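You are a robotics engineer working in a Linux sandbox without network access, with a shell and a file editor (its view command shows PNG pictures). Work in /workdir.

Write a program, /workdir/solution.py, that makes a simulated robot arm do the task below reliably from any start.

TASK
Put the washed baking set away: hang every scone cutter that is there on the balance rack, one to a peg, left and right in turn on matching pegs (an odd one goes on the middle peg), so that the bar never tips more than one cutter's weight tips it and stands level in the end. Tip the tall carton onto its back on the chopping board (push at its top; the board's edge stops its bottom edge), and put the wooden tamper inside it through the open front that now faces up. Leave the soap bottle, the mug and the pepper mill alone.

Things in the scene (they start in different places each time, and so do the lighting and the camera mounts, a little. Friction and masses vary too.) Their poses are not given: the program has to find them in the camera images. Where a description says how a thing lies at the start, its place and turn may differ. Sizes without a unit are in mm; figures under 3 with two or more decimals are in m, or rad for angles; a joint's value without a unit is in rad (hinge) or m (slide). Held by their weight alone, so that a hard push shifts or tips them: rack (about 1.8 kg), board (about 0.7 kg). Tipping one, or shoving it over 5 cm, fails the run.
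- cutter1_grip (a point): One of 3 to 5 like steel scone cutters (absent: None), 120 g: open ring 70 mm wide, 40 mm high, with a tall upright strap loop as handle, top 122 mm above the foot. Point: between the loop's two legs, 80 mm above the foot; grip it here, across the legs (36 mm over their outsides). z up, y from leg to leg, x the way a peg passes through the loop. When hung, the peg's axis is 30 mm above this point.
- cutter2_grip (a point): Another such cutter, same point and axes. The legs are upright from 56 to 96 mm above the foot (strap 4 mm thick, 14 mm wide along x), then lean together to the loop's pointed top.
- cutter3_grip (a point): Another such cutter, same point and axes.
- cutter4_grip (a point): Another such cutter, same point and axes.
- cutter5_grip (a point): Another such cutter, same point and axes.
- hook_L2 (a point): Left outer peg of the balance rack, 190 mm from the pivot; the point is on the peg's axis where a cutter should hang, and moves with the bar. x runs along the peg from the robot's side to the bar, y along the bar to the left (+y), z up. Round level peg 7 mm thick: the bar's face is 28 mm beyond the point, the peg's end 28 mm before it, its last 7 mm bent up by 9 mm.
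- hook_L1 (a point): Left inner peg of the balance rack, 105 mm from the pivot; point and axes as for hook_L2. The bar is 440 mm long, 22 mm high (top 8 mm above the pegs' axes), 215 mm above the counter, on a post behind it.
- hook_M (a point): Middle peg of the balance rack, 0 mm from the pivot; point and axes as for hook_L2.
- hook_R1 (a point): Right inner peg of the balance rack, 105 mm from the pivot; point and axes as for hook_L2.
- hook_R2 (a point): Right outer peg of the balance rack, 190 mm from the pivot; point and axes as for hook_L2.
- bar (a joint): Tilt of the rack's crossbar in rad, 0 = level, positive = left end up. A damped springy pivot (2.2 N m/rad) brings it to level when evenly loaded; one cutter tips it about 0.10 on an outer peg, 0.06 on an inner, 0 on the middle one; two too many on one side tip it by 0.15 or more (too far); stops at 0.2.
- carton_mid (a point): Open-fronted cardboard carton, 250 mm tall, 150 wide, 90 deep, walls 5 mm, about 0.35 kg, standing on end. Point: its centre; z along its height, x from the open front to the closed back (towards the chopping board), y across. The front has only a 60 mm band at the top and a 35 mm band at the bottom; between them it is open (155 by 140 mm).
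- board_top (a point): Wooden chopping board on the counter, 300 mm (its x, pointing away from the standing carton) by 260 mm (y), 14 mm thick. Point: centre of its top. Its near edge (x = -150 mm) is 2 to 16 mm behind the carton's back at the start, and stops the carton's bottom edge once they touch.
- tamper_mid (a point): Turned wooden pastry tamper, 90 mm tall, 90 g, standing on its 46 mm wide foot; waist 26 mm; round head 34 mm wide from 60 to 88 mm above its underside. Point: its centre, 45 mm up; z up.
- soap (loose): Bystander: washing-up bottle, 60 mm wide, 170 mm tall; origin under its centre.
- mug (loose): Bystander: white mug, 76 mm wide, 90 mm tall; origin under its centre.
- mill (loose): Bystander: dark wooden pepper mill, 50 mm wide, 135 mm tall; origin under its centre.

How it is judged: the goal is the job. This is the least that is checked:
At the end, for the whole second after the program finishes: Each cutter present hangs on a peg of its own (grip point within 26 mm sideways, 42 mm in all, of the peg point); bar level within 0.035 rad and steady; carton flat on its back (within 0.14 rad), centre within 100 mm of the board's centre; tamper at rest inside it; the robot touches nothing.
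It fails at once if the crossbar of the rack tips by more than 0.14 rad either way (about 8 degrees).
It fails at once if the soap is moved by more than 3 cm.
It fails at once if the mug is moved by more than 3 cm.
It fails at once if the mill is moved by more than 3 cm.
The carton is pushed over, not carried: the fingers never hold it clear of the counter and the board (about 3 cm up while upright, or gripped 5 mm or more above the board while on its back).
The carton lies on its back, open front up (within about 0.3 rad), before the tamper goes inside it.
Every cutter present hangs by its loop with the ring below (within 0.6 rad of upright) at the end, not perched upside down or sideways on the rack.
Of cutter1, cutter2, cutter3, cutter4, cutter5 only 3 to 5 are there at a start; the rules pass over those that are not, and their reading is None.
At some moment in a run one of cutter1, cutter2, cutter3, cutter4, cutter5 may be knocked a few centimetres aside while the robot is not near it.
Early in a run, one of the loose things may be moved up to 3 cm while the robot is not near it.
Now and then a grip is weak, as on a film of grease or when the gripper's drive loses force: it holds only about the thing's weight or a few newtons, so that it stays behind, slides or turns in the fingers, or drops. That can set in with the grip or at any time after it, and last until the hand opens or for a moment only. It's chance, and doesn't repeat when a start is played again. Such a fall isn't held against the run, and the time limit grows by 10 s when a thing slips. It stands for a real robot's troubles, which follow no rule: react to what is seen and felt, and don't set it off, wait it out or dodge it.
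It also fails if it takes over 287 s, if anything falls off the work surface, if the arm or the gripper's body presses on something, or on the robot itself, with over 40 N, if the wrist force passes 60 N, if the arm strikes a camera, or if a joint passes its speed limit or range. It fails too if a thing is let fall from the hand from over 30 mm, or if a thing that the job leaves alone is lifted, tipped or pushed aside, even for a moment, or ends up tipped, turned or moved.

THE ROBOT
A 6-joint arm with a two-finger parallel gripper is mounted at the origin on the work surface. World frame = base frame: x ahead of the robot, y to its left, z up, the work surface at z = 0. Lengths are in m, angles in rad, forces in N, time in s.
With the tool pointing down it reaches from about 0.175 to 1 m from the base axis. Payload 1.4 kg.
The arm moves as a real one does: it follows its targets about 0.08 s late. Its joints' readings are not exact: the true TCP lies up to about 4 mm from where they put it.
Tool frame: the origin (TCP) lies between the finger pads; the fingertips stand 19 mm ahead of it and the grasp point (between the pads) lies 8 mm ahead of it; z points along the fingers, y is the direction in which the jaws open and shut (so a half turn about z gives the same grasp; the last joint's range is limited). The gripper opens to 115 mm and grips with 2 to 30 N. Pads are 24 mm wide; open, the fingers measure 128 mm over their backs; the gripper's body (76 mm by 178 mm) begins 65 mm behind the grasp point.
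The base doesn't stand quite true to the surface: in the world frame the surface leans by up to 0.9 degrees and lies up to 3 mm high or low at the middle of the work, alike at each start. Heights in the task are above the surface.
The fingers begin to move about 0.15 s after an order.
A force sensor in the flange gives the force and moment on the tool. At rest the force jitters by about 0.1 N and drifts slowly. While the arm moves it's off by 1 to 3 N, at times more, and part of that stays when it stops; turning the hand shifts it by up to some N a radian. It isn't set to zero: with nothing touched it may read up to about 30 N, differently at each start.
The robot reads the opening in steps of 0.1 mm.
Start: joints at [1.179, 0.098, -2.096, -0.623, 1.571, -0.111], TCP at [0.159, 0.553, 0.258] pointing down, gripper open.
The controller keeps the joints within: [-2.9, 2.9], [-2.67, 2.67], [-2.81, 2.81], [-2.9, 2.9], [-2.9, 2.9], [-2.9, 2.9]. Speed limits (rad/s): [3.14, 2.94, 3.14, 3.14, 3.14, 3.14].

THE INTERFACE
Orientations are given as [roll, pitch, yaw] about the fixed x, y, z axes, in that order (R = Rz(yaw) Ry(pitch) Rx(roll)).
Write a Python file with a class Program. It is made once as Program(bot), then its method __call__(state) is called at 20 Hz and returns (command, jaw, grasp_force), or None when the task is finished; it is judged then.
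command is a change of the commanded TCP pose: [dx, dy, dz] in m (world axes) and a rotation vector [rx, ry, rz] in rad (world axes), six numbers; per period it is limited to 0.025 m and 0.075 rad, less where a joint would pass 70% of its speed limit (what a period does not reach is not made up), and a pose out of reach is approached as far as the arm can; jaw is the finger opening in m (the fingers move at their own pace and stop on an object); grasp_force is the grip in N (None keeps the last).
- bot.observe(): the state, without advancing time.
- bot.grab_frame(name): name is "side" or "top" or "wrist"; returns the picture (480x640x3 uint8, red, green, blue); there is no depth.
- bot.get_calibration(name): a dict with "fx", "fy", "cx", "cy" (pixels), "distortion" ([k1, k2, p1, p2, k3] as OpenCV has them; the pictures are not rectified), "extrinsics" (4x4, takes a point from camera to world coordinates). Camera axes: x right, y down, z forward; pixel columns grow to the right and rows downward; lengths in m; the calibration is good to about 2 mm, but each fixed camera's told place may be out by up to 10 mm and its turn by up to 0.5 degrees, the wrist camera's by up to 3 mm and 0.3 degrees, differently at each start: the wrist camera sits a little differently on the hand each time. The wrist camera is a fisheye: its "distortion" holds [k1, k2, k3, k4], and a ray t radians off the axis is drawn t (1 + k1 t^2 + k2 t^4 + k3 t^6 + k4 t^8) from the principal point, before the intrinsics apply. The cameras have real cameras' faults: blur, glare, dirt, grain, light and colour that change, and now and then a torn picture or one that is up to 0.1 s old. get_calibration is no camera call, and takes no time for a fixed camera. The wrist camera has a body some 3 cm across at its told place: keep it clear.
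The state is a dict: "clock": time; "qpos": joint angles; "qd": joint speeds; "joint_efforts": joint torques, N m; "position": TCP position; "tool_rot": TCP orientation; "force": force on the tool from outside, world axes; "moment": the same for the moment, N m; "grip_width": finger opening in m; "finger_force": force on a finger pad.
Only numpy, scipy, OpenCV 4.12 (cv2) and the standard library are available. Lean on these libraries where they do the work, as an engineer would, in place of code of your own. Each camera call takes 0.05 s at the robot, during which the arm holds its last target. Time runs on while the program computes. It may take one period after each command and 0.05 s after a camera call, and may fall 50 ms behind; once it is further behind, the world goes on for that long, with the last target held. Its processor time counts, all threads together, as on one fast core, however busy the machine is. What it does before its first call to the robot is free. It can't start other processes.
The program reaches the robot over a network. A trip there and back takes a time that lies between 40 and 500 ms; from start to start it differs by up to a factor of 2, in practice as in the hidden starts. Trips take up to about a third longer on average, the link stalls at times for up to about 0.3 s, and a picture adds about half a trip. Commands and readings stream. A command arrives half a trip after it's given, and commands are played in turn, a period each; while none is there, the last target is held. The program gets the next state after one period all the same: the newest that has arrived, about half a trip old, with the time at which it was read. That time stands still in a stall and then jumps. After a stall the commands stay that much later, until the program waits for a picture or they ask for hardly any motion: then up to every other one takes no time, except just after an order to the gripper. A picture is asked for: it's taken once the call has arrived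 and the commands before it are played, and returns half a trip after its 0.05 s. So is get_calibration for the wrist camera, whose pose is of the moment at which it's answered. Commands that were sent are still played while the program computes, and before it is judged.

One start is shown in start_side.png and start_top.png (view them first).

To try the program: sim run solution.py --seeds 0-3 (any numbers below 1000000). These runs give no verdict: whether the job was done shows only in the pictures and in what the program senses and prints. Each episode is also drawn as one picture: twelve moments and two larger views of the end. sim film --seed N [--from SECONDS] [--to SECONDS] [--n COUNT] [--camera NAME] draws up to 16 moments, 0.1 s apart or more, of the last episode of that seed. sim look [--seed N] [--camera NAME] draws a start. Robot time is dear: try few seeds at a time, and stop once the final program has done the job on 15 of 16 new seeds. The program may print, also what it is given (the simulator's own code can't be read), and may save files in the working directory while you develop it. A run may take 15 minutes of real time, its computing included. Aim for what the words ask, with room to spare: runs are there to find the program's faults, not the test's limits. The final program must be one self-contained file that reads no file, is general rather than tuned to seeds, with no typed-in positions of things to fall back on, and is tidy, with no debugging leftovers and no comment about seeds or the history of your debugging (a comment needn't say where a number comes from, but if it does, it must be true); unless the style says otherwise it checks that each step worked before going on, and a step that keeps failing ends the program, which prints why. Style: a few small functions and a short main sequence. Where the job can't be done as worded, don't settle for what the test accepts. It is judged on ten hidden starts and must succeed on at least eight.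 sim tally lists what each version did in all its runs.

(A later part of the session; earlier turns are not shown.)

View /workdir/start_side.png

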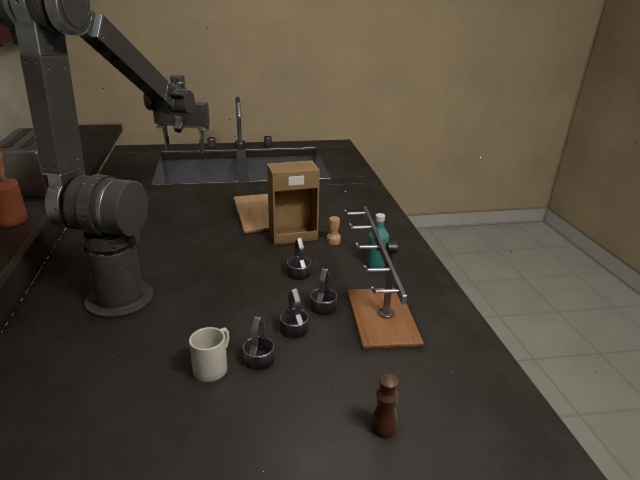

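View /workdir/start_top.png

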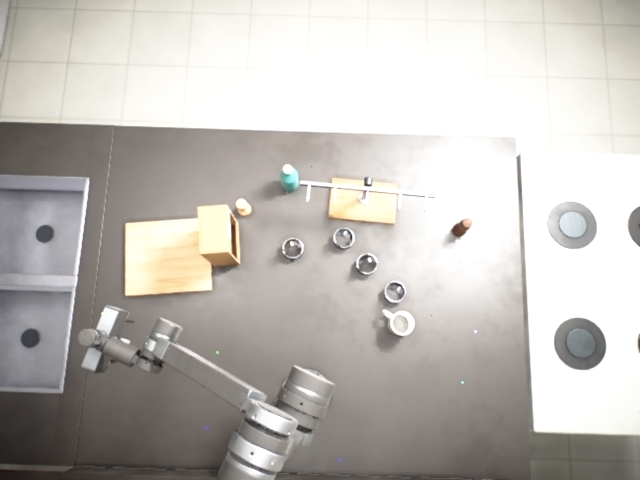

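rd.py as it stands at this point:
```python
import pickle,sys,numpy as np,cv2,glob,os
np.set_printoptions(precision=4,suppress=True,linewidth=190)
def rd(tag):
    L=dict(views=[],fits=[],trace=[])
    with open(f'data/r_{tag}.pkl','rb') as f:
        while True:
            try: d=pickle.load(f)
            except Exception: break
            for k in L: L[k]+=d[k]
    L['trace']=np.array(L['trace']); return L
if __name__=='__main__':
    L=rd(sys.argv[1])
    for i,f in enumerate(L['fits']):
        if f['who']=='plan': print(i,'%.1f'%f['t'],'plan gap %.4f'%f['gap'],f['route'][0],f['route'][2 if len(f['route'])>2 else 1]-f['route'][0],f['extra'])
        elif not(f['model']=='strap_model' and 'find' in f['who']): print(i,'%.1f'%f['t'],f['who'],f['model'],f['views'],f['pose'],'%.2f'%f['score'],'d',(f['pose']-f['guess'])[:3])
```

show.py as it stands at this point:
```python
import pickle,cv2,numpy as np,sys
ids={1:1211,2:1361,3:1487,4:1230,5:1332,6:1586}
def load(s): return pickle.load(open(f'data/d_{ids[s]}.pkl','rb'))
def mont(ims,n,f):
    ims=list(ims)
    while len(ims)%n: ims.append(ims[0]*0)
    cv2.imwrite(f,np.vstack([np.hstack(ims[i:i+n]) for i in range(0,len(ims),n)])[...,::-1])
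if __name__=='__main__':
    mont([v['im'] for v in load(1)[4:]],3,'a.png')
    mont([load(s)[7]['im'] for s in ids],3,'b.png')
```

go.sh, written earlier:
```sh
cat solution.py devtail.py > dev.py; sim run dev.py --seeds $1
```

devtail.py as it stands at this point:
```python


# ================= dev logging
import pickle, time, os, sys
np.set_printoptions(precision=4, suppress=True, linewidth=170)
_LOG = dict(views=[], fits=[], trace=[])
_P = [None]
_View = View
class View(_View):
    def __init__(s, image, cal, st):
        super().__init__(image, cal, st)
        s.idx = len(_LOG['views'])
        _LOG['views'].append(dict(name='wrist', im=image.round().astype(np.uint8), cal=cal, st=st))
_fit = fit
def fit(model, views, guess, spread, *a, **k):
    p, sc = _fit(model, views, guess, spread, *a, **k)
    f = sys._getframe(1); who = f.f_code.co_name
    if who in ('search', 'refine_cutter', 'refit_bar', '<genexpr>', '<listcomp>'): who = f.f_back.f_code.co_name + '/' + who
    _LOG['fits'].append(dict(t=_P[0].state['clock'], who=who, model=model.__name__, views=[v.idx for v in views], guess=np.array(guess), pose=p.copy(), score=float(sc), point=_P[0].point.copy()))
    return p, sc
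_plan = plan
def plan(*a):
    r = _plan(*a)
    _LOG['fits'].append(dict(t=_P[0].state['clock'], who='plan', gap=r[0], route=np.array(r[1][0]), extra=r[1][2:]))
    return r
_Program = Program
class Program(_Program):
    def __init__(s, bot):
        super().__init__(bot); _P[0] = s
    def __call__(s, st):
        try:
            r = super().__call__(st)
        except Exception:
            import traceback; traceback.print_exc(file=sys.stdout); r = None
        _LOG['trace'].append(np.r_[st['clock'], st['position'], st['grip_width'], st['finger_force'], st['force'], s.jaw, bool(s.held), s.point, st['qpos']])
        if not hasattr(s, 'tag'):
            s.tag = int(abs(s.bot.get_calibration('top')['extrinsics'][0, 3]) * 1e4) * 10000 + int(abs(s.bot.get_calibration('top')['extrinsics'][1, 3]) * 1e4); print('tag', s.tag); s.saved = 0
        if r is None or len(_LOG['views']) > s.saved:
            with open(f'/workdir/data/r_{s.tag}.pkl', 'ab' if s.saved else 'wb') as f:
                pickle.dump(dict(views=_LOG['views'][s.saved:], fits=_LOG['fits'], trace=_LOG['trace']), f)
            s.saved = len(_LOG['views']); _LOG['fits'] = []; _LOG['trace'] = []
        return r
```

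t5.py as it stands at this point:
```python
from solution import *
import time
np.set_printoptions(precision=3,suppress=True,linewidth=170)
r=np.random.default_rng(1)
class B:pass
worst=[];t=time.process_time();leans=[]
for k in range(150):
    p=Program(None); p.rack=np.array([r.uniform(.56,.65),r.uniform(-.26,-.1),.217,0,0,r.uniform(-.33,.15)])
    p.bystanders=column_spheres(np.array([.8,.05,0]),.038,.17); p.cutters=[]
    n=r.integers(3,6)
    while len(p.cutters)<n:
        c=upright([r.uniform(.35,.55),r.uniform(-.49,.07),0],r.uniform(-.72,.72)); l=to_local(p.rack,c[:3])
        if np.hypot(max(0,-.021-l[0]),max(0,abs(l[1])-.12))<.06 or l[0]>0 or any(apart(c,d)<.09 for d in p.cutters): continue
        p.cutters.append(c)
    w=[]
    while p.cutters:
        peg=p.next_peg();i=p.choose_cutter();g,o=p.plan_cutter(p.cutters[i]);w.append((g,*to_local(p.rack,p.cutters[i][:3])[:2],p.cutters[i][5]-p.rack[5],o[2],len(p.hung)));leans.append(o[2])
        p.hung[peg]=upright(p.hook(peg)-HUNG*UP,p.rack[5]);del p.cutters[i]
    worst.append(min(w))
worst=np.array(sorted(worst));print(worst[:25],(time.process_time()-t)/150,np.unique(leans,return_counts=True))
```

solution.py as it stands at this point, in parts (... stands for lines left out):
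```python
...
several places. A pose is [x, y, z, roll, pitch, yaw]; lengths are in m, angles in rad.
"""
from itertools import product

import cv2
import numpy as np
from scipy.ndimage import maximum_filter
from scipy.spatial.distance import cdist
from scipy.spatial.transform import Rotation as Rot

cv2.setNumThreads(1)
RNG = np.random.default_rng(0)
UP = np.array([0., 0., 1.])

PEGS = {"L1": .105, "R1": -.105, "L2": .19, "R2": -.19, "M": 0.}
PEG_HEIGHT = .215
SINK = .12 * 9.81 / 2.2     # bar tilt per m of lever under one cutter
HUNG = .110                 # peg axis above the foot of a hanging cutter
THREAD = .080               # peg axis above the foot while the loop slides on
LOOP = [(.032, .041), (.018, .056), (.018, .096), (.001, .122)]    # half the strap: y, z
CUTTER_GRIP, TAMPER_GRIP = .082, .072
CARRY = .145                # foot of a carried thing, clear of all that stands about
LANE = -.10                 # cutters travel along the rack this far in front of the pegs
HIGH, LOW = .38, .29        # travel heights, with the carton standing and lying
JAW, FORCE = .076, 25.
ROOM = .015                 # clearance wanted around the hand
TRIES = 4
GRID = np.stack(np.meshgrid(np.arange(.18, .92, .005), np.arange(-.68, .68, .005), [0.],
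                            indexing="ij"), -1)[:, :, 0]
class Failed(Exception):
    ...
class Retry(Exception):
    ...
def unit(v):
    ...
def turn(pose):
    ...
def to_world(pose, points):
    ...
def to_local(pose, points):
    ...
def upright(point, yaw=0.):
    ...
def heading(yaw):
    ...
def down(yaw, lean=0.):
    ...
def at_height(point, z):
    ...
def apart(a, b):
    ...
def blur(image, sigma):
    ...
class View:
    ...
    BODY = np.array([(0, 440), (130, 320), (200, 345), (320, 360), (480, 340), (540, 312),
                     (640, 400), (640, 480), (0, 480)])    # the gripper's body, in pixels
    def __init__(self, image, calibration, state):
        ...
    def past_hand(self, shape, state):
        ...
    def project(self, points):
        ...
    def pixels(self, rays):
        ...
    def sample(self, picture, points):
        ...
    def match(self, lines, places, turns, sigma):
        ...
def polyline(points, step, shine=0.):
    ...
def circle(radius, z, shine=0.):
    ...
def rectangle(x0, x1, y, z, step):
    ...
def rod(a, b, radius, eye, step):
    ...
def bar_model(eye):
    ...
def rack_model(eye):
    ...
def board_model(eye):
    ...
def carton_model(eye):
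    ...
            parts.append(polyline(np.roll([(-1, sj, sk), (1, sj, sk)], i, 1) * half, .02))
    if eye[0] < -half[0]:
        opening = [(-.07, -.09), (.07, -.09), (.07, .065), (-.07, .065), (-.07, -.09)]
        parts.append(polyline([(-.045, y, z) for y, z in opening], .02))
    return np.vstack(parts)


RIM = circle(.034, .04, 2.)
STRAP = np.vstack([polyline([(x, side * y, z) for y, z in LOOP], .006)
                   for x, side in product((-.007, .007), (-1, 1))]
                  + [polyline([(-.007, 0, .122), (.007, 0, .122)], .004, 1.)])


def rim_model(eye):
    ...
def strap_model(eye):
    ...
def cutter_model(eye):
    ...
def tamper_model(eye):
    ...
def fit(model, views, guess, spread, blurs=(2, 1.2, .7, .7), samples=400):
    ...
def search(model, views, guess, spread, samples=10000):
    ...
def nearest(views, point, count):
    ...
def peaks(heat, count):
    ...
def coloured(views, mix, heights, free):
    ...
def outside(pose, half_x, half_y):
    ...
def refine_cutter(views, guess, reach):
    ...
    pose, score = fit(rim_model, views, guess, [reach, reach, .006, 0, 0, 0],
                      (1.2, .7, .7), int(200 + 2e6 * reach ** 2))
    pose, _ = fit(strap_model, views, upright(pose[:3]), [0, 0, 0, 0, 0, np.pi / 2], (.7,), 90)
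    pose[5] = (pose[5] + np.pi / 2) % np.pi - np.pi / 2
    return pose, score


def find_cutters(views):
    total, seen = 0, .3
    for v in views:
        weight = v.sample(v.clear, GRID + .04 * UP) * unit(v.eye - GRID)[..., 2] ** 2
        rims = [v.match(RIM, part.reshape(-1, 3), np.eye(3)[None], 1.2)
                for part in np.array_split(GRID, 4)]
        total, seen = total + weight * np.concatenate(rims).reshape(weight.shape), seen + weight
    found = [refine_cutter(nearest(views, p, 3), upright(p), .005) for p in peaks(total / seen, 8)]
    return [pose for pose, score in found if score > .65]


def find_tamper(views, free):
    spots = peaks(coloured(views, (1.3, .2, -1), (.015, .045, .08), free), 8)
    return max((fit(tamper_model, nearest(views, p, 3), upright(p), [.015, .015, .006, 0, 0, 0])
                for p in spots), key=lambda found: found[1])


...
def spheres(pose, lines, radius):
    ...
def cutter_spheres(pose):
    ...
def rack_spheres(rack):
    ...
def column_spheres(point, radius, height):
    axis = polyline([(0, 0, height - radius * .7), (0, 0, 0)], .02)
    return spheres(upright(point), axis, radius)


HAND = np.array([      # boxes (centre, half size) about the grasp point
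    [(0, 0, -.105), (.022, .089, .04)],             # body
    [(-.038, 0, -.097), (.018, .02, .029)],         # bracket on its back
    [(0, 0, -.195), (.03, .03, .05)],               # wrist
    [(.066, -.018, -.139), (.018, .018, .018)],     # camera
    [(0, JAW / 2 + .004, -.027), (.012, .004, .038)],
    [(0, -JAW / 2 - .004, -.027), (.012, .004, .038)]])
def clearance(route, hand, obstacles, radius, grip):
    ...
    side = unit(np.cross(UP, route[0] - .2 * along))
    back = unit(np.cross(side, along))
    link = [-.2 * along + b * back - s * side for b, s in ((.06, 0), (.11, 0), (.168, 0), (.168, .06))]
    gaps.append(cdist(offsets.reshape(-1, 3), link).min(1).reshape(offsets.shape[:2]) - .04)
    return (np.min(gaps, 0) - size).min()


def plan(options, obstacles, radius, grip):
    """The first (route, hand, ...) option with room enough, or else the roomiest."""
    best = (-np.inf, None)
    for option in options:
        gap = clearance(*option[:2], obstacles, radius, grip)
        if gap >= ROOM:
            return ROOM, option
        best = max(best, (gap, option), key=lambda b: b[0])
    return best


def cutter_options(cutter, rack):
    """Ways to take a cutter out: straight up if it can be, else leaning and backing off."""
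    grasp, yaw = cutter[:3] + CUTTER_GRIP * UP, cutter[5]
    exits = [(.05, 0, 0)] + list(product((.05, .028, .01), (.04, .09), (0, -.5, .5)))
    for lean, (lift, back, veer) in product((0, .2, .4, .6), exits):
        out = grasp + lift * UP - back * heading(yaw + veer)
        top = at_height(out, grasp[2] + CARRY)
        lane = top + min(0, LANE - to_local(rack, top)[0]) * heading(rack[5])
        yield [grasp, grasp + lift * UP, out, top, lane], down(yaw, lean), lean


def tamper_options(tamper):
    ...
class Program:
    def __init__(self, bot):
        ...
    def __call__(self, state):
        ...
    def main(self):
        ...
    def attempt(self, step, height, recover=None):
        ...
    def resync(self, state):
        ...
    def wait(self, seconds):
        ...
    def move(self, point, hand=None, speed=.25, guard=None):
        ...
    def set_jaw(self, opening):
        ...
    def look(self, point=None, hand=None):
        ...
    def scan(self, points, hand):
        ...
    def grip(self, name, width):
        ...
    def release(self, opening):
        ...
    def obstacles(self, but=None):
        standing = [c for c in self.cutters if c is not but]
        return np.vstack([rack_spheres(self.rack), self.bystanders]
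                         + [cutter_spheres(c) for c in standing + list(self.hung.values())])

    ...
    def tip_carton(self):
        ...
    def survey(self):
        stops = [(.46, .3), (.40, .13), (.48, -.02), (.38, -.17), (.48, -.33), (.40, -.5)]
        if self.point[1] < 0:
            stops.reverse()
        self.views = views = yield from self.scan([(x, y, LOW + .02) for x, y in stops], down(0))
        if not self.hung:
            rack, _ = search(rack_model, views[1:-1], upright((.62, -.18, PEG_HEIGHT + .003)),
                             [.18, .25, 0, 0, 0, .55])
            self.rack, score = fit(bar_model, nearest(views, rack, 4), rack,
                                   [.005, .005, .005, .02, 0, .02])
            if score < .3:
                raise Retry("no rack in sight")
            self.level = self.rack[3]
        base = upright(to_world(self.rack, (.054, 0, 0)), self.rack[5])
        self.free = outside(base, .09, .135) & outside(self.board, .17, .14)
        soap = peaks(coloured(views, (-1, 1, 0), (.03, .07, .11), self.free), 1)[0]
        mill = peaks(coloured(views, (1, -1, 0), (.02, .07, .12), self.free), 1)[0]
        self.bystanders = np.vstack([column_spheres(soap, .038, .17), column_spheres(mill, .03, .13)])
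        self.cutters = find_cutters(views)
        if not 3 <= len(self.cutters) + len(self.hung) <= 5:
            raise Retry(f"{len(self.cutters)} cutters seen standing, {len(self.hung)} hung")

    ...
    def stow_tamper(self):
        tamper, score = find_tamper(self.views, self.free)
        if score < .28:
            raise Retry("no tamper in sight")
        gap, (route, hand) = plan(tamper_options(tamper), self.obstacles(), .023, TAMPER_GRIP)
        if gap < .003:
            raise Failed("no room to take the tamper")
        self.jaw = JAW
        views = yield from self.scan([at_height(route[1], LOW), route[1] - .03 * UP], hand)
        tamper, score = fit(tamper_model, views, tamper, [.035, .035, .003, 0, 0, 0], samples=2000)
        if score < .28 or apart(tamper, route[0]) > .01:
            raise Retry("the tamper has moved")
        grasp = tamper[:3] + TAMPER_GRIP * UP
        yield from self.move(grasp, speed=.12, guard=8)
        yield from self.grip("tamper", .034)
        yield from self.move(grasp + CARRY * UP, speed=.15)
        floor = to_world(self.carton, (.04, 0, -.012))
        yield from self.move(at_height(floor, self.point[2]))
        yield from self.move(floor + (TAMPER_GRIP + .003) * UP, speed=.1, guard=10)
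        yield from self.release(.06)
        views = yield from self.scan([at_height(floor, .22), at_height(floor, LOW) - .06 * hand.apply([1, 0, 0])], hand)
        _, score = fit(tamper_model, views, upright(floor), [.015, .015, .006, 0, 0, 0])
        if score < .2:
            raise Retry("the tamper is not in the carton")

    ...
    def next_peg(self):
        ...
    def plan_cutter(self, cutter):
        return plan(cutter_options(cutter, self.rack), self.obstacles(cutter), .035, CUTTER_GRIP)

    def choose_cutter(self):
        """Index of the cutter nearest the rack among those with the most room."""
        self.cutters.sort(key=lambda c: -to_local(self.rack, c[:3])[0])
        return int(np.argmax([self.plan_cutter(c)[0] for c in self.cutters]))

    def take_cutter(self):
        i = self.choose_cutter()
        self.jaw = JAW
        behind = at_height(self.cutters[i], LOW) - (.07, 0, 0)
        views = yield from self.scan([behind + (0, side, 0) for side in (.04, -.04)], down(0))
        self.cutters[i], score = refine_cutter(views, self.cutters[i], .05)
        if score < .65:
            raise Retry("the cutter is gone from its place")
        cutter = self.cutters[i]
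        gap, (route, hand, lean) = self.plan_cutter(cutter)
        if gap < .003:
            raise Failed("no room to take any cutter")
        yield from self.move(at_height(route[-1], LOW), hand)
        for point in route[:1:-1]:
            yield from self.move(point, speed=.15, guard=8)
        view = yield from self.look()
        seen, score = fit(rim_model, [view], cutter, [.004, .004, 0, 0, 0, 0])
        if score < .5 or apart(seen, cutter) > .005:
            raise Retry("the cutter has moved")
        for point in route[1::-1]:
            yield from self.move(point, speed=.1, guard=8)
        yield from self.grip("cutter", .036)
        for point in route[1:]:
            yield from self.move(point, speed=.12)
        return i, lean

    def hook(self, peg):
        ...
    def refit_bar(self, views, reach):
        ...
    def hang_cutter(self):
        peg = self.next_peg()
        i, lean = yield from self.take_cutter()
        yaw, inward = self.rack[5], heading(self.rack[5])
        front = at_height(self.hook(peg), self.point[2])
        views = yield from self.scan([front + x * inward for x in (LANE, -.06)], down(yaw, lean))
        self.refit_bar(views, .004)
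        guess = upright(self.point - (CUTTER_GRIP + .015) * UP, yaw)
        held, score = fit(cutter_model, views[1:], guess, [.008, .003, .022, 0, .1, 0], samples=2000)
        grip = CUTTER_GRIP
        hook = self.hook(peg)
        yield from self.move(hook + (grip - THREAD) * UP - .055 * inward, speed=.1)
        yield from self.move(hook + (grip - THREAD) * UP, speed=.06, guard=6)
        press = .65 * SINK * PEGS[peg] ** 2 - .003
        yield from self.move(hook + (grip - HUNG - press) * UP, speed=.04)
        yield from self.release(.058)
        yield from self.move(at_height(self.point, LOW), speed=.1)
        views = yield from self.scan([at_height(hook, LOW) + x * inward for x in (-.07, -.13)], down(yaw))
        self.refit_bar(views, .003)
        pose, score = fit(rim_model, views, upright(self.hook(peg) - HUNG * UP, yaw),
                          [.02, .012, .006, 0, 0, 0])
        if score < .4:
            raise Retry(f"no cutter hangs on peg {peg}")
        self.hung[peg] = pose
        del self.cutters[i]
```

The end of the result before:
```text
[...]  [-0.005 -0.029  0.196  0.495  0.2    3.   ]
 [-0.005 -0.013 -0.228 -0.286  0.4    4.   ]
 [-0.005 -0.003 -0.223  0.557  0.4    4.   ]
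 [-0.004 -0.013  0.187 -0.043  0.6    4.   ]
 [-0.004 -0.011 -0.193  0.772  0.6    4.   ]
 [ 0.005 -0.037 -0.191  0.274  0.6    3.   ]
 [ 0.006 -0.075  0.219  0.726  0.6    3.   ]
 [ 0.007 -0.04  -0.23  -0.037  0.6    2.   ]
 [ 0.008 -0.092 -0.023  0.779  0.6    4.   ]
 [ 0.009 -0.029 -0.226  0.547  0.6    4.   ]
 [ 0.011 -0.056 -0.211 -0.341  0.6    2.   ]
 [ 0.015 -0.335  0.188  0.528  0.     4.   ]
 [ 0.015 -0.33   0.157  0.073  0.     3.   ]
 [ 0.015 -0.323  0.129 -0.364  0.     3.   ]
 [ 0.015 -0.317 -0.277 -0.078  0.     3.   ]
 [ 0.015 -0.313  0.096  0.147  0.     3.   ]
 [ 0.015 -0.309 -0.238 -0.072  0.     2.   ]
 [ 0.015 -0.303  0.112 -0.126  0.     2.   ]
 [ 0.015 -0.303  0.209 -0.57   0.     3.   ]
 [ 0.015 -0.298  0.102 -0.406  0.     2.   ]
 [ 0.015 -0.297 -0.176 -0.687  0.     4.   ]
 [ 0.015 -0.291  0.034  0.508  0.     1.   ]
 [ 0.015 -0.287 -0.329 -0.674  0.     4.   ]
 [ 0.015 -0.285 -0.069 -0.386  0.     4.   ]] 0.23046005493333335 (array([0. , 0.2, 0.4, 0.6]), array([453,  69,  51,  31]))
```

```bash
cd /workdir; sed -i 's/return int(np.argmax(\[self.plan_cutter(c)\[0\] for c in self.cutters\]))/return int(np.argmax([min(self.plan_cutter(c)[0], ROOM \/ 3) for c in self.cutters]))/' solution.py; OMP_NUM_THREADS=1 python3 t5.py | head -14; bash go.sh 1
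```

```text
[[-0.005 -0.036 -0.198 -0.565  0.4    3.   ]
 [-0.005 -0.029  0.196  0.495  0.2    3.   ]
 [-0.005 -0.013 -0.228 -0.286  0.4    4.   ]
 [-0.005 -0.003 -0.223  0.557  0.4    4.   ]
 [-0.004 -0.013  0.187 -0.043  0.6    4.   ]
 [-0.004 -0.011 -0.193  0.772  0.6    4.   ]
 [ 0.005 -0.037 -0.191  0.274  0.6    3.   ]
 [ 0.007 -0.04  -0.23  -0.037  0.6    0.   ]
 [ 0.008 -0.09  -0.098 -0.499  0.4    1.   ]
 [ 0.01  -0.092 -0.023  0.779  0.     0.   ]
 [ 0.01  -0.091 -0.076 -0.432  0.4    0.   ]
 [ 0.011 -0.075  0.219  0.726  0.6    1.   ]
 [ 0.011 -0.087 -0.105 -0.06   0.4    1.   ]
 [ 0.011 -0.01   0.224 -0.57   0.6    0.   ]
seed 1: ran (114.84 s, 2.55 s of it while the program computed)
  peaks (forces smoothed over 0.04 s; joint_speed as a share of its limit): {'wrist_N': 7.53, 'joint_speed': 0.4}
  printed:
    tag 12110170
    hang_cutter at 84 s: the cutter is gone from its place
    Done: carton tipped, tamper inside, cutters on L1 R1 M
seed 1 drawn, picture: /workdir/pics/film_9_1.png
1 run
```

```bash
cd /workdir; python3 rd.py 12110170
```

View /workdir/pics/film_9_1.png

```text
0 6.8 tip_carton/search board_model [0, 1] [0.455  0.5239 0.014  0.     0.     1.5518] 0.55 d [0.005  0.1239 0.    ]
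1 6.8 tip_carton/search board_model [0, 1] [0.4551 0.5258 0.0084 0.     0.     1.5507] 0.89 d [ 0.0002  0.0019 -0.0056]
2 6.8 tip_carton/search carton_model [0, 1, 2] [0.479  0.3206 0.1214 0.     0.     1.5488] 0.50 d [ 0.028  -0.0013  0.    ]
3 6.8 tip_carton/search carton_model [0, 1, 2] [0.4787 0.3204 0.1234 0.     0.     1.5502] 0.74 d [-0.0003 -0.0002  0.002 ]
4 17.3 tip_carton/search carton_model [3, 4] [0.482  0.459  0.0554 0.     1.5708 1.5487] 0.51 d [-0.0001 -0.0263  0.    ]
5 17.3 tip_carton/search carton_model [3, 4] [0.4817 0.4596 0.0582 0.     1.5708 1.5508] 0.73 d [-0.0004  0.0006  0.0028]
6 27.9 survey/search rack_model [6, 7, 8, 9] [ 0.5609 -0.2448  0.218   0.      0.     -0.1158] 0.42 d [-0.0591 -0.0648  0.    ]
7 27.9 survey/search rack_model [6, 7, 8, 9] [ 0.5602 -0.2452  0.2195  0.      0.     -0.1167] 0.57 d [-0.0008 -0.0004  0.0015]
8 27.9 survey bar_model [9, 8, 7, 10] [ 0.5598 -0.2452  0.2193 -0.0059  0.     -0.1185] 0.52 d [-0.0003  0.0001 -0.0002]
9 27.9 find_cutters/refine_cutter rim_model [7, 6, 8] [ 0.5036 -0.     -0.0019  0.      0.      0.    ] 1.42 d [-0.0014 -0.     -0.0019]
11 27.9 find_cutters/refine_cutter rim_model [8, 9, 10] [ 0.3911 -0.2816  0.0008  0.      0.      0.    ] 1.03 d [ 0.0011 -0.0016  0.0008]
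13 27.9 find_cutters/refine_cutter rim_model [10, 9, 8] [ 0.3836 -0.4372  0.0038  0.      0.      0.    ] 1.12 d [-0.0014  0.0028  0.0038]
15 27.9 find_cutters/refine_cutter rim_model [5, 6, 7] [ 0.5032  0.4754 -0.0085  0.      0.      0.    ] 0.48 d [-0.0018  0.0054 -0.0085]
17 27.9 find_cutters/refine_cutter rim_model [10, 9, 8] [ 0.2218 -0.679   0.0058  0.      0.      0.    ] 0.10 d [-0.0082  0.001   0.0058]
19 27.9 find_cutters/refine_cutter rim_model [5, 6, 7] [ 0.4841  0.6792 -0.013   0.      0.      0.    ] 0.38 d [ 0.0041  0.0042 -0.013 ]
21 27.9 find_cutters/refine_cutter rim_model [5, 6, 7] [ 0.37    0.3838 -0.0011  0.      0.      0.    ] 0.22 d [ 0.005   0.0038 -0.0011]
23 27.9 find_cutters/refine_cutter rim_model [10, 9, 8] [ 0.2962 -0.3544  0.0006  0.      0.      0.    ] 0.19 d [0.0012 0.0056 0.0006]
25 27.9 find_tamper/<genexpr> tamper_model [7, 6, 5] [ 0.671   0.064  -0.0022  0.      0.      0.    ] 0.68 d [ 0.006  -0.006  -0.0022]
26 27.9 find_tamper/<genexpr> tamper_model [10, 9, 8] [ 0.2757 -0.3565  0.0055  0.      0.      0.    ] 0.12 d [0.0057 0.0185 0.0055]
27 27.9 find_tamper/<genexpr> tamper_model [10, 9, 8] [ 0.3575 -0.3561  0.0046  0.      0.      0.    ] 0.07 d [-0.0275 -0.0061  0.0046]
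28 27.9 find_tamper/<genexpr> tamper_model [5, 6, 7] [0.3532 0.3459 0.009  0.     0.     0.    ] 0.07 d [-0.0118 -0.0091  0.009 ]
29 27.9 find_tamper/<genexpr> tamper_model [5, 6, 7] [0.5404 0.359  0.0062 0.     0.     0.    ] 0.14 d [-0.0146  0.009   0.0062]
30 27.9 find_tamper/<genexpr> tamper_model [10, 9, 8] [ 0.1556 -0.6733  0.003   0.      0.      0.    ] 0.01 d [-0.0244 -0.0083  0.003 ]
31 27.9 find_tamper/<genexpr> tamper_model [10, 9, 8] [ 0.5987 -0.4748  0.0069  0.      0.      0.    ] 0.12 d [ 0.0037 -0.0098  0.0069]
32 27.9 find_tamper/<genexpr> tamper_model [7, 8, 9] [ 0.6581 -0.116   0.0096  0.      0.      0.    ] 0.08 d [-0.0019  0.004   0.0096]
33 27.9 plan gap 0.0150 [0.671  0.064  0.0698] [0.    0.    0.145] ()
34 33.7 stow_tamper tamper_model [11, 12] [0.6687 0.0621 0.0008 0.     0.     0.    ] 0.68 d [-0.0023 -0.0019  0.0031]
35 43.9 stow_tamper tamper_model [13, 14] [0.4803 0.4513 0.0171 0.     0.     0.    ] 0.55 d [-0.0011  0.0037 -0.0011]
36 43.9 plan gap 0.0150 [ 0.5036 -0.      0.0801] [0.   0.   0.05] (0.2,)
37 43.9 plan gap 0.0150 [ 0.3836 -0.4372  0.0858] [0.   0.   0.05] (0,)
38 43.9 plan gap 0.0150 [ 0.3911 -0.2816  0.0828] [0.   0.   0.05] (0,)
39 47.5 take_cutter/refine_cutter rim_model [15, 16] [ 0.504  -0.0003  0.0001  0.      0.     -0.4664] 1.73 d [ 0.0003 -0.0002  0.002 ]
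40 47.5 take_cutter/refine_cutter strap_model [15, 16] [ 0.504  -0.0003  0.0001  0.      0.     -0.4419] 0.19 d [0. 0. 0.]
41 47.5 plan gap 0.0150 [ 0.504  -0.0003  0.0821] [0.   0.   0.05] (0,)
42 50.7 take_cutter rim_model [17] [ 0.5055 -0.0005  0.0001  0.      0.     -0.4419] 1.23 d [ 0.0016 -0.0002  0.    ]
43 56.7 hang_cutter/refit_bar bar_model [18, 19] [ 0.5614 -0.2443  0.2192 -0.0085  0.     -0.1187] 0.62 d [ 0.0015  0.0009 -0.    ]
44 56.7 hang_cutter cutter_model [19] [ 0.512  -0.1303  0.1478  0.      0.0024 -0.1185] 0.44 d [0.0013 0.0033 0.0176]
45 63.5 hang_cutter/refit_bar bar_model [20, 21] [ 0.561  -0.2443  0.2181 -0.0655  0.     -0.1201] 0.59 d [-0.0004 -0.0001 -0.0011]
46 63.5 hang_cutter rim_model [20, 21] [ 0.5715 -0.1404  0.1043  0.      0.     -0.1185] 1.42 d [-0.0001 -0.0003  0.0031]
47 63.5 plan gap 0.0150 [ 0.3836 -0.4372  0.0858] [0.   0.   0.05] (0,)
48 63.5 plan gap 0.0150 [ 0.3911 -0.2816  0.0828] [0.   0.   0.05] (0,)
49 66.7 take_cutter/refine_cutter rim_model [22, 23] [ 0.3825 -0.4375  0.0092  0.      0.     -0.1603] 1.57 d [-0.0012 -0.0003  0.0055]
50 66.7 take_cutter/refine_cutter strap_model [22, 23] [ 0.3825 -0.4375  0.0092  0.      0.     -0.0901] 0.20 d [0. 0. 0.]
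51 66.7 plan gap 0.0150 [ 0.3825 -0.4375  0.0912] [0.   0.   0.05] (0,)
52 69.3 take_cutter rim_model [24] [ 0.3842 -0.4372  0.0092  0.      0.     -0.0901] 1.42 d [0.0017 0.0003 0.    ]
53 75.0 hang_cutter/refit_bar bar_model [25, 26] [ 0.5594 -0.2452  0.2192 -0.0676  0.     -0.1169] 0.57 d [-0.0016 -0.0009  0.0011]
54 75.0 hang_cutter cutter_model [26] [ 0.488  -0.3375  0.1504  0.      0.0007 -0.1201] 0.42 d [0.0011 0.0034 0.0112]
55 81.6 hang_cutter/refit_bar bar_model [27, 28] [ 0.5592 -0.2446  0.2188 -0.0008  0.     -0.1138] 0.54 d [-0.0002  0.0007 -0.0004]
56 81.6 hang_cutter rim_model [27, 28] [ 0.5451 -0.3492  0.1134  0.      0.     -0.1201] 1.37 d [-0.0002 -0.0006  0.0045]
57 81.6 plan gap 0.0150 [ 0.3911 -0.2816  0.0828] [0.   0.   0.05] (0,)
58 84.2 take_cutter/refine_cutter rim_model [29, 30] [ 0.3681 -0.2364 -0.0005  0.      0.     -0.6258] 0.34 d [-0.023   0.0452 -0.0013]
59 84.2 take_cutter/refine_cutter strap_model [29, 30] [ 0.3681 -0.2364 -0.0005  0.      0.     -1.0039] 0.03 d [0. 0. 0.]
60 93.5 find_cutters/refine_cutter rim_model [33, 32, 31] [ 0.3536 -0.2253  0.0014  0.      0.      0.    ] 0.90 d [-0.0014 -0.0003  0.0014]
62 93.5 find_cutters/refine_cutter rim_model [36, 35, 34] [0.4966 0.4668 0.0003 0.     0.     0.    ] 0.40 d [ 0.0066 -0.0032  0.0003]
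64 93.5 find_cutters/refine_cutter rim_model [31, 32, 33] [ 0.2206 -0.6771  0.006   0.      0.      0.    ] 0.11 d [-0.0094  0.0029  0.006 ]
66 93.5 find_cutters/refine_cutter rim_model [36, 35, 34] [ 0.4797  0.6785 -0.0122  0.      0.      0.    ] 0.35 d [ 0.0047  0.0035 -0.0122]
68 93.5 find_cutters/refine_cutter rim_model [32, 31, 33] [ 0.5661 -0.3157 -0.0062  0.      0.      0.    ] 0.39 d [ 0.0011 -0.0007 -0.0062]
70 93.5 find_cutters/refine_cutter rim_model [36, 35, 34] [ 0.3684  0.3862 -0.0045  0.      0.      0.    ] 0.24 d [ 0.0034  0.0062 -0.0045]
72 93.5 find_cutters/refine_cutter rim_model [36, 35, 34] [ 0.5241  0.3501 -0.0013  0.      0.      0.    ] 0.28 d [-0.0009  0.0001 -0.0013]
74 93.5 find_cutters/refine_cutter rim_model [36, 35, 34] [ 0.4097  0.467  -0.001   0.      0.      0.    ] 0.23 d [-0.0003  0.002  -0.001 ]
76 93.5 plan gap 0.0150 [ 0.3536 -0.2253  0.0834] [0.   0.   0.05] (0,)
77 98.0 take_cutter/refine_cutter rim_model [37, 38] [ 0.3537 -0.2252  0.0068  0.      0.     -0.6422] 1.60 d [0.0001 0.0001 0.0054]
78 98.0 take_cutter/refine_cutter strap_model [37, 38] [ 0.3537 -0.2252  0.0068  0.      0.     -0.6374] 0.22 d [0. 0. 0.]
79 98.0 plan gap 0.0150 [ 0.3537 -0.2252  0.0888] [0.   0.   0.05] (0,)
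80 101.1 take_cutter rim_model [39] [ 0.357  -0.2251  0.0068  0.      0.     -0.6374] 1.34 d [0.0033 0.0002 0.    ]
81 106.8 hang_cutter/refit_bar bar_model [40, 41] [ 0.5604 -0.2446  0.2198 -0.0143  0.     -0.1203] 0.55 d [0.0012 0.     0.001 ]
82 106.8 hang_cutter cutter_model [41] [ 0.4995 -0.2342  0.1492  0.      0.0004 -0.1138] 0.47 d [0.0019 0.0034 0.0125]
83 113.5 hang_cutter/refit_bar bar_model [42, 43] [ 0.5601 -0.2435  0.2193 -0.0094  0.     -0.1211] 0.52 d [-0.0004  0.0011 -0.0005]
84 113.5 hang_cutter rim_model [42, 43] [ 0.5602 -0.2436  0.1123  0.      0.     -0.1138] 1.18 d [ 0.0022 -0.0004  0.003 ]
```

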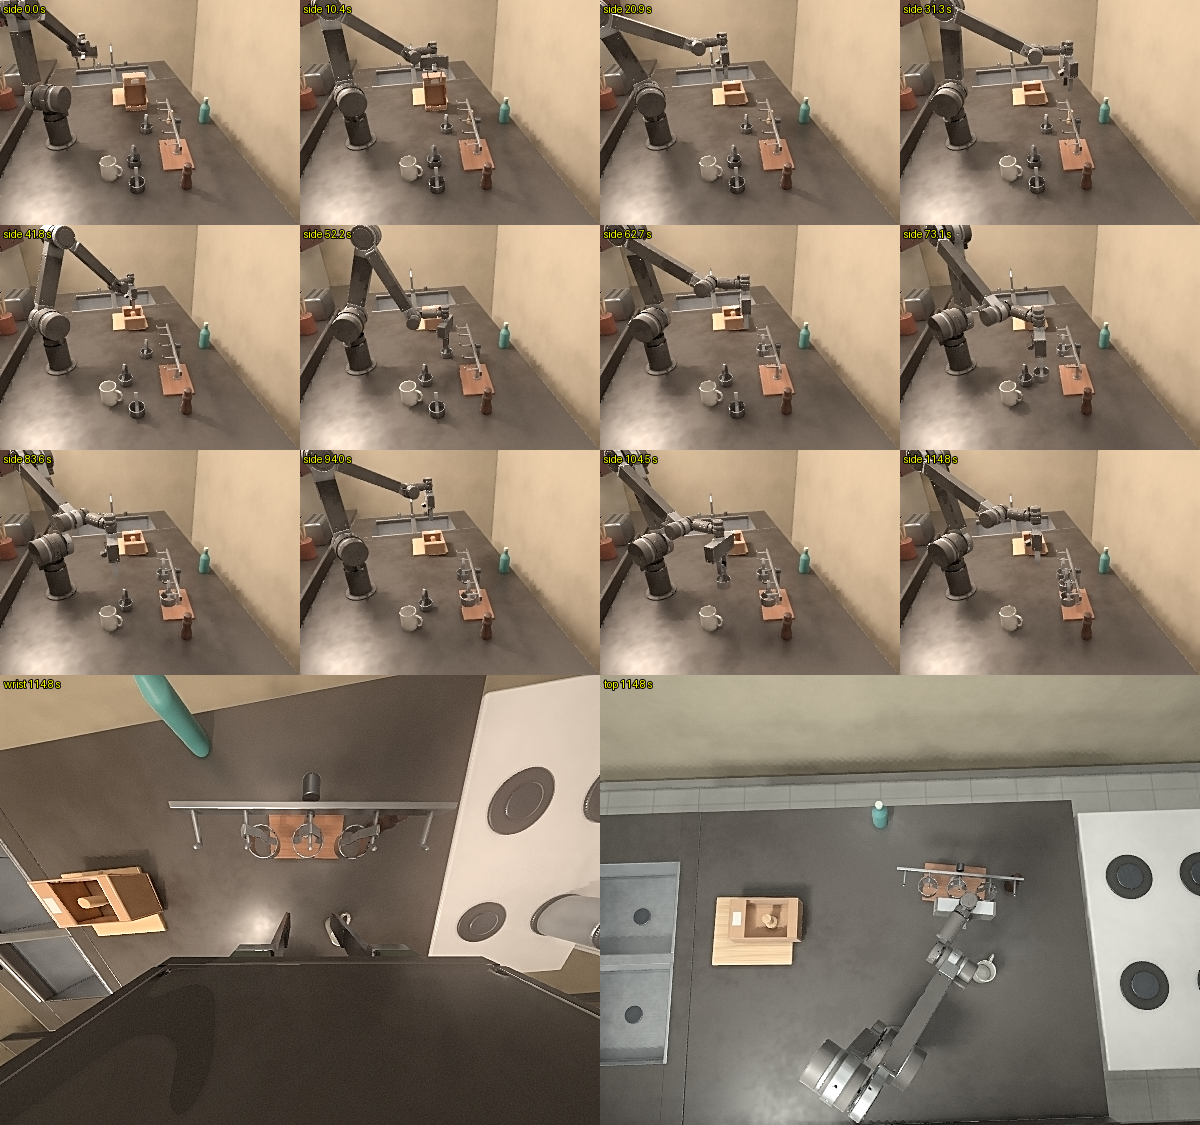

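```bash
cd /workdir; cat > t6.py <<'EOF'
from solution import *
from show import load,ids
np.set_printoptions(precision=4,suppress=True,linewidth=170)
for s in ids:
    W=[View(d['im'],d['cal'],d['st']) for d in load(s)[4:]]
    for c in find_cutters(W)[:2]:
        o=[]
        for r in (.033,.0335,.034,.0345,.035):
            L=circle(r,.04,2.);p,sc=fit(lambda e:L,nearest(W,c,4),c,[.002,.002,.004,0,0,0],(.7,.7,.7));o+=[sc]
        print(s,c[:3],np.array(o))
EOF
OMP_NUM_THREADS=1 python3 t6.py
cat > t7.py <<'EOF'
import solution as S
from solution import *
np.set_printoptions(precision=0,suppress=True,linewidth=170)
rack=np.array([.6,-.24,.217,0,0,-.2])
for y in (-.19,-.23):
  for x in (-.01,-.03,-.05):
    o=[]
    for yaw in (-.6,-.3,0,.3,.6,.9):
        c=upright(at_height(to_world(rack,(x,y,0)),0),rack[5]+yaw)
        o.append(plan(cutter_options(c,rack),rack_spheres(rack),.035,CUTTER_GRIP)[0]*1000)
    print(x,y,np.array(o))
EOF
python3 t7.py
```

```text
1 [ 0.5035  0.0001 -0.0023] [0.8668 1.0714 1.2324 1.3282 1.3406]
1 [ 0.3921 -0.281   0.003 ] [0.9764 1.1324 1.2448 1.3038 1.3083]
2 [ 0.5152 -0.1646  0.0004] [1.0771 1.3321 1.5072 1.6116 1.634 ]
2 [ 0.4998 -0.2941  0.002 ] [1.0871 1.292  1.4477 1.5302 1.536 ]
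3 [ 0.5026 -0.2455  0.0034] [0.9707 1.2028 1.3788 1.4786 1.4979]
3 [ 0.4565 -0.4468  0.0048] [1.0149 1.1279 1.222  1.2872 1.3035]
4 [ 0.3605 -0.2762  0.0013] [0.7613 0.8846 0.9894 1.0614 1.0731]
4 [ 0.4777 -0.0362 -0.0032] [0.9019 1.0968 1.2391 1.3376 1.3541]
5 [ 0.484  -0.2448  0.001 ] [0.9457 1.1713 1.3451 1.423  1.4292]
5 [ 0.4265 -0.1495 -0.0001] [0.9134 1.1512 1.331  1.4274 1.4441]
6 [ 0.4802 -0.2213  0.0041] [0.8554 1.0179 1.1295 1.1964 1.2081]
6 [ 0.4569 -0.1001  0.0021] [0.7815 0.9528 1.0815 1.1476 1.1614]
-0.01 -0.19 [-3.  1. -4. -4. -4. -4.]
-0.03 -0.19 [-1. -1. -1. -1.  0.  0.]
-0.05 -0.19 [13. 15. 15. 15. 15. 15.]
-0.01 -0.23 [-4. -1. -0.  4.  6. 15.]
-0.03 -0.23 [ 2. -1.  1.  9. 15. 15.]
-0.05 -0.23 [ 5.  8. 15. 15. 15. 15.]
```

```bash
cd /workdir; python3 - <<'EOF'
s=open('solution.py').read()
def rep(a,b,n=1):
    global s
    assert s.count(a)>=1,a
    s=s.replace(a,b)
rep("circle(.034, .04, 2.)","circle(.0348, .04, 2.)")
rep("from scipy.spatial.distance","from scipy.optimize import linear_sum_assignment\nfrom scipy.spatial.distance")
a=s.index("def find_cutters");b=s.index("def find_tamper")
s=s[:a]+'''def ringed(views, ring):
    """Map of the counter: how well a level ring fits above each place."""
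    total, seen = 0, .3
    for v in views:
        weight = v.sample(v.clear, GRID + ring[0, 2] * UP) * unit(v.eye - GRID)[..., 2] ** 2
        scores = [v.match(ring, part.reshape(-1, 3), np.eye(3)[None], 1.2)
                  for part in np.array_split(GRID, 4)]
        total, seen = total + weight * np.concatenate(scores).reshape(weight.shape), seen + weight
    return total / seen


def find_cutters(views, free):
    found = [refine_cutter(nearest(views, p, 3), upright(p), .005)
             for p in peaks(ringed(views, RIM) * free, 8)]
    return [pose for pose, score in found if score > .65]


def find_bystanders(views, free):
    soap = peaks(coloured(views, (-1, 1, 0), (.03, .07, .11), free), 1)[0]
    mill = peaks(coloured(views, (1, -1, 0), (.02, .07, .12), free), 1)[0]
    mug = peaks(ringed(views, circle(.036, .09, 2.)) * free, 1)[0]
    return np.vstack([column_spheres(soap, .036, .17), column_spheres(mill, .03, .135),
                      column_spheres(mug, .065, .09)])


'''+s[b:]
rep('''    axis = polyline([(0, 0, height - radius * .7), (0, 0, 0)], .02)
    return spheres(upright(point), axis, radius)''','''    rings = [circle(radius - .015, z)[::2] for z in np.arange(height - .015, .03, -.03)]
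    return spheres(upright(point), np.vstack(rings), .016)''')
a=s.index("        soap = peaks(coloured(views, (-1, 1, 0), (.03, .07, .11), self.free)");b=s.index("        if not 3 <= len")
s=s[:a]+'''        self.bystanders = find_bystanders(views, self.free)
        self.cutters = find_cutters(views, self.free)
'''+s[b:]
rep("self.free = outside(base, .09, .135) & outside(self.board, .17, .14)","self.free = (outside(base, .09, .135) & outside(self.board, .17, .14)\n                     & outside(self.carton, .135, .085))")
rep("def plan(options, obstacles, radius, grip):","def plan(options, obstacles, radius, grip, room):")
rep('''        if gap >= ROOM:
            return ROOM, option''','''        if gap >= room:
            return room, option''')
rep(".023, TAMPER_GRIP)",".023, TAMPER_GRIP, .04)")
rep(".035, CUTTER_GRIP)",".035, CUTTER_GRIP, ROOM)")
rep("product((0, .2, .4, .6), exits)","product((0, .2, .4, .6, .85), exits)")
rep('''        return np.vstack([rack_spheres(self.rack), self.bystanders]''','''        carton = spheres(self.carton, rectangle(-.04, .04, .07, -.12, .02), .008)
        return np.vstack([rack_spheres(self.rack), self.bystanders, carton]''')
rep('''        self.cutters[i], score = refine_cutter(views, self.cutters[i], .05)
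        if score < .65:
            raise Retry("the cutter is gone from its place")
''','''        self.update_cutters(views)
''')
rep('''    def take_cutter(self):''','''    def update_cutters(self, views):
        """Take over the fresh places of those cutters that the views show."""
        seen = find_cutters(views, self.free)
        shifts = cdist(np.reshape(seen, (-1, 6))[:, :2], np.array(self.cutters)[:, :2])
        for new, old in zip(*linear_sum_assignment(shifts)):
            if shifts[new, old] < .12:
                self.cutters[old] = seen[new]

    def take_cutter(self):''')
a=s.index("        grip = CUTTER_GRIP\n");b=s.index("        yield from self.release(.058)")
s=s[:a]+'''        hook = self.hook(peg)
        threaded, seated = (self.point + hook - to_world(held, z * UP) for z in (THREAD, HUNG))
        yield from self.move(threaded - .055 * inward, speed=.1)
        yield from self.move(threaded, speed=.06, guard=6)
        yield from self.move(seated - (.65 * SINK * PEGS[peg] ** 2 - .003) * UP, speed=.04)
'''+s[b:]
rep("[.008, .003, .022, 0, .1, 0]","[.008, .005, .022, 0, .1, 0]")
open('solution.py','w').write(s)
s=open('devtail.py').read()
rep("_Program = Program","""_col = column_spheres
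def column_spheres(p, r, h):
    _LOG['fits'].append(dict(t=_P[0].state['clock'], who='column', model=str(h), views=[], guess=upright(p), pose=upright(p), score=0)); return _col(p, r, h)
_Program = Program""")
rep("        yield","        yield") if 0 else None
s+='''    def release(s, opening):
        if s.held == 'cutter':
            v = yield from s.look()
            fit(bar_model, [v], s.rack, [.002, .002, .002, .13, 0, .004])
        yield from super().release(opening)
'''
open('devtail.py','w').write(s)
s=open('t5.py').read()
rep("p.cutters=[]","p.cutters=[];p.carton=np.array([.45,r.uniform(.26,.45),.058,0,np.pi/2,1.5]);p.bystanders=np.vstack([p.bystanders,column_spheres(np.array([r.uniform(.2,.33),r.uniform(-.45,-.3),0]),.065,.09)])")
open('t5.py','w').write(s)
EOF
sed -i 's/.035,CUTTER_GRIP)/.035,CUTTER_GRIP,ROOM)/' t7.py; python3 t7.py;  OMP_NUM_THREADS=1 python3 t5.py ; bash go.sh 2-5
```

```text
-0.01 -0.19 [15. 15. 13. 14. 15. 15.]
-0.03 -0.19 [15. 15. 15. 15. 15. 15.]
-0.05 -0.19 [15. 15. 15. 15. 15. 15.]
-0.01 -0.23 [-4.  3. 14. 15. 15. 15.]
-0.03 -0.23 [11. 15. 15. 15. 15. 15.]
-0.05 -0.23 [15. 15. 15. 15. 15. 15.]
[[-0.016 -0.298 -0.231 -0.302  0.     2.   ]
 [-0.016 -0.267 -0.114  0.052  0.     4.   ]
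 [-0.016 -0.258 -0.162 -0.31   0.     4.   ]
 [-0.016 -0.227 -0.292  0.284  0.     3.   ]
 [-0.016 -0.223 -0.193 -0.29   0.     3.   ]
 [-0.016 -0.183 -0.21   0.687  0.     2.   ]
 [-0.016 -0.135 -0.196  0.919  0.     2.   ]
 [-0.016 -0.099 -0.367  0.348  0.     2.   ]
 [-0.014 -0.242 -0.052  0.392  0.     3.   ]
 [-0.014 -0.141 -0.22   0.958  0.2    4.   ]
 [-0.012 -0.187 -0.288 -0.002  0.     4.   ]
 [-0.011 -0.166 -0.281  0.058  0.     4.   ]
 [-0.01  -0.227 -0.205 -0.003  0.     4.   ]
 [-0.005 -0.043 -0.211 -0.361  0.2    4.   ]
 [-0.005 -0.002 -0.229 -0.003  0.     4.   ]
 [-0.005 -0.201 -0.139  0.733  0.     4.   ]
 [-0.005 -0.135 -0.278  0.495  0.     3.   ]
 [-0.004 -0.172 -0.255 -0.002  0.     2.   ]
 [-0.004 -0.186 -0.231 -0.306  0.2    4.   ]
 [-0.003 -0.192 -0.24   0.488  0.     2.   ]
 [-0.001 -0.183 -0.126 -0.295  0.     3.   ]
 [ 0.    -0.197 -0.071 -0.333  0.2    4.   ]
 [ 0.    -0.303 -0.109 -0.02   0.2    2.   ]
 [ 0.002 -0.021 -0.23   0.281  0.6    2.   ]
 [ 0.005 -0.169 -0.228  0.871  0.4    3.   ]] 0.51742971644 (array([0.  , 0.2 , 0.4 , 0.6 , 0.85]), array([455,  81,  45,  13,   7]))
seed 2: ran (126.82 s, 3.63 s of it while the program computed)
  peaks (forces smoothed over 0.04 s; joint_speed as a share of its limit): {'wrist_N': 2.47, 'joint_speed': 0.45}
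  printed:
    tag 13610018
    Done: carton tipped, tamper inside, cutters on L1 R1 L2 R2
seed 3: ran (108.57 s, 2.99 s of it while the program computed)
  peaks (forces smoothed over 0.04 s; joint_speed as a share of its limit): {'wrist_N': 2.21, 'joint_speed': 0.45}
  printed:
    tag 14870184
    Done: carton tipped, tamper inside, cutters on L1 R1 M
seed 4: ran (130.05 s, 3.44 s of it while the program computed)
  peaks (forces smoothed over 0.04 s; joint_speed as a share of its limit): {'wrist_N': 2.69, 'joint_speed': 0.52}
  printed:
    tag 12300306
    Done: carton tipped, tamper inside, cutters on L1 R1 L2 R2
seed 5: ran (69.38 s, 2.79 s of it while the program computed)
  peaks (forces smoothed over 0.04 s; joint_speed as a share of its limit): {'wrist_N': 2.06, 'joint_speed': 0.51}
  printed:
    tag 13320065
    Stopped: no room to take any cutter
seed 2 drawn, picture: /workdir/pics/film_13_2.png
seed 3 drawn, picture: /workdir/pics/film_13_3.png
seed 4 drawn, picture: /workdir/pics/film_13_4.png
seed 5 drawn, picture: /workdir/pics/film_13_5.png
4 run
```

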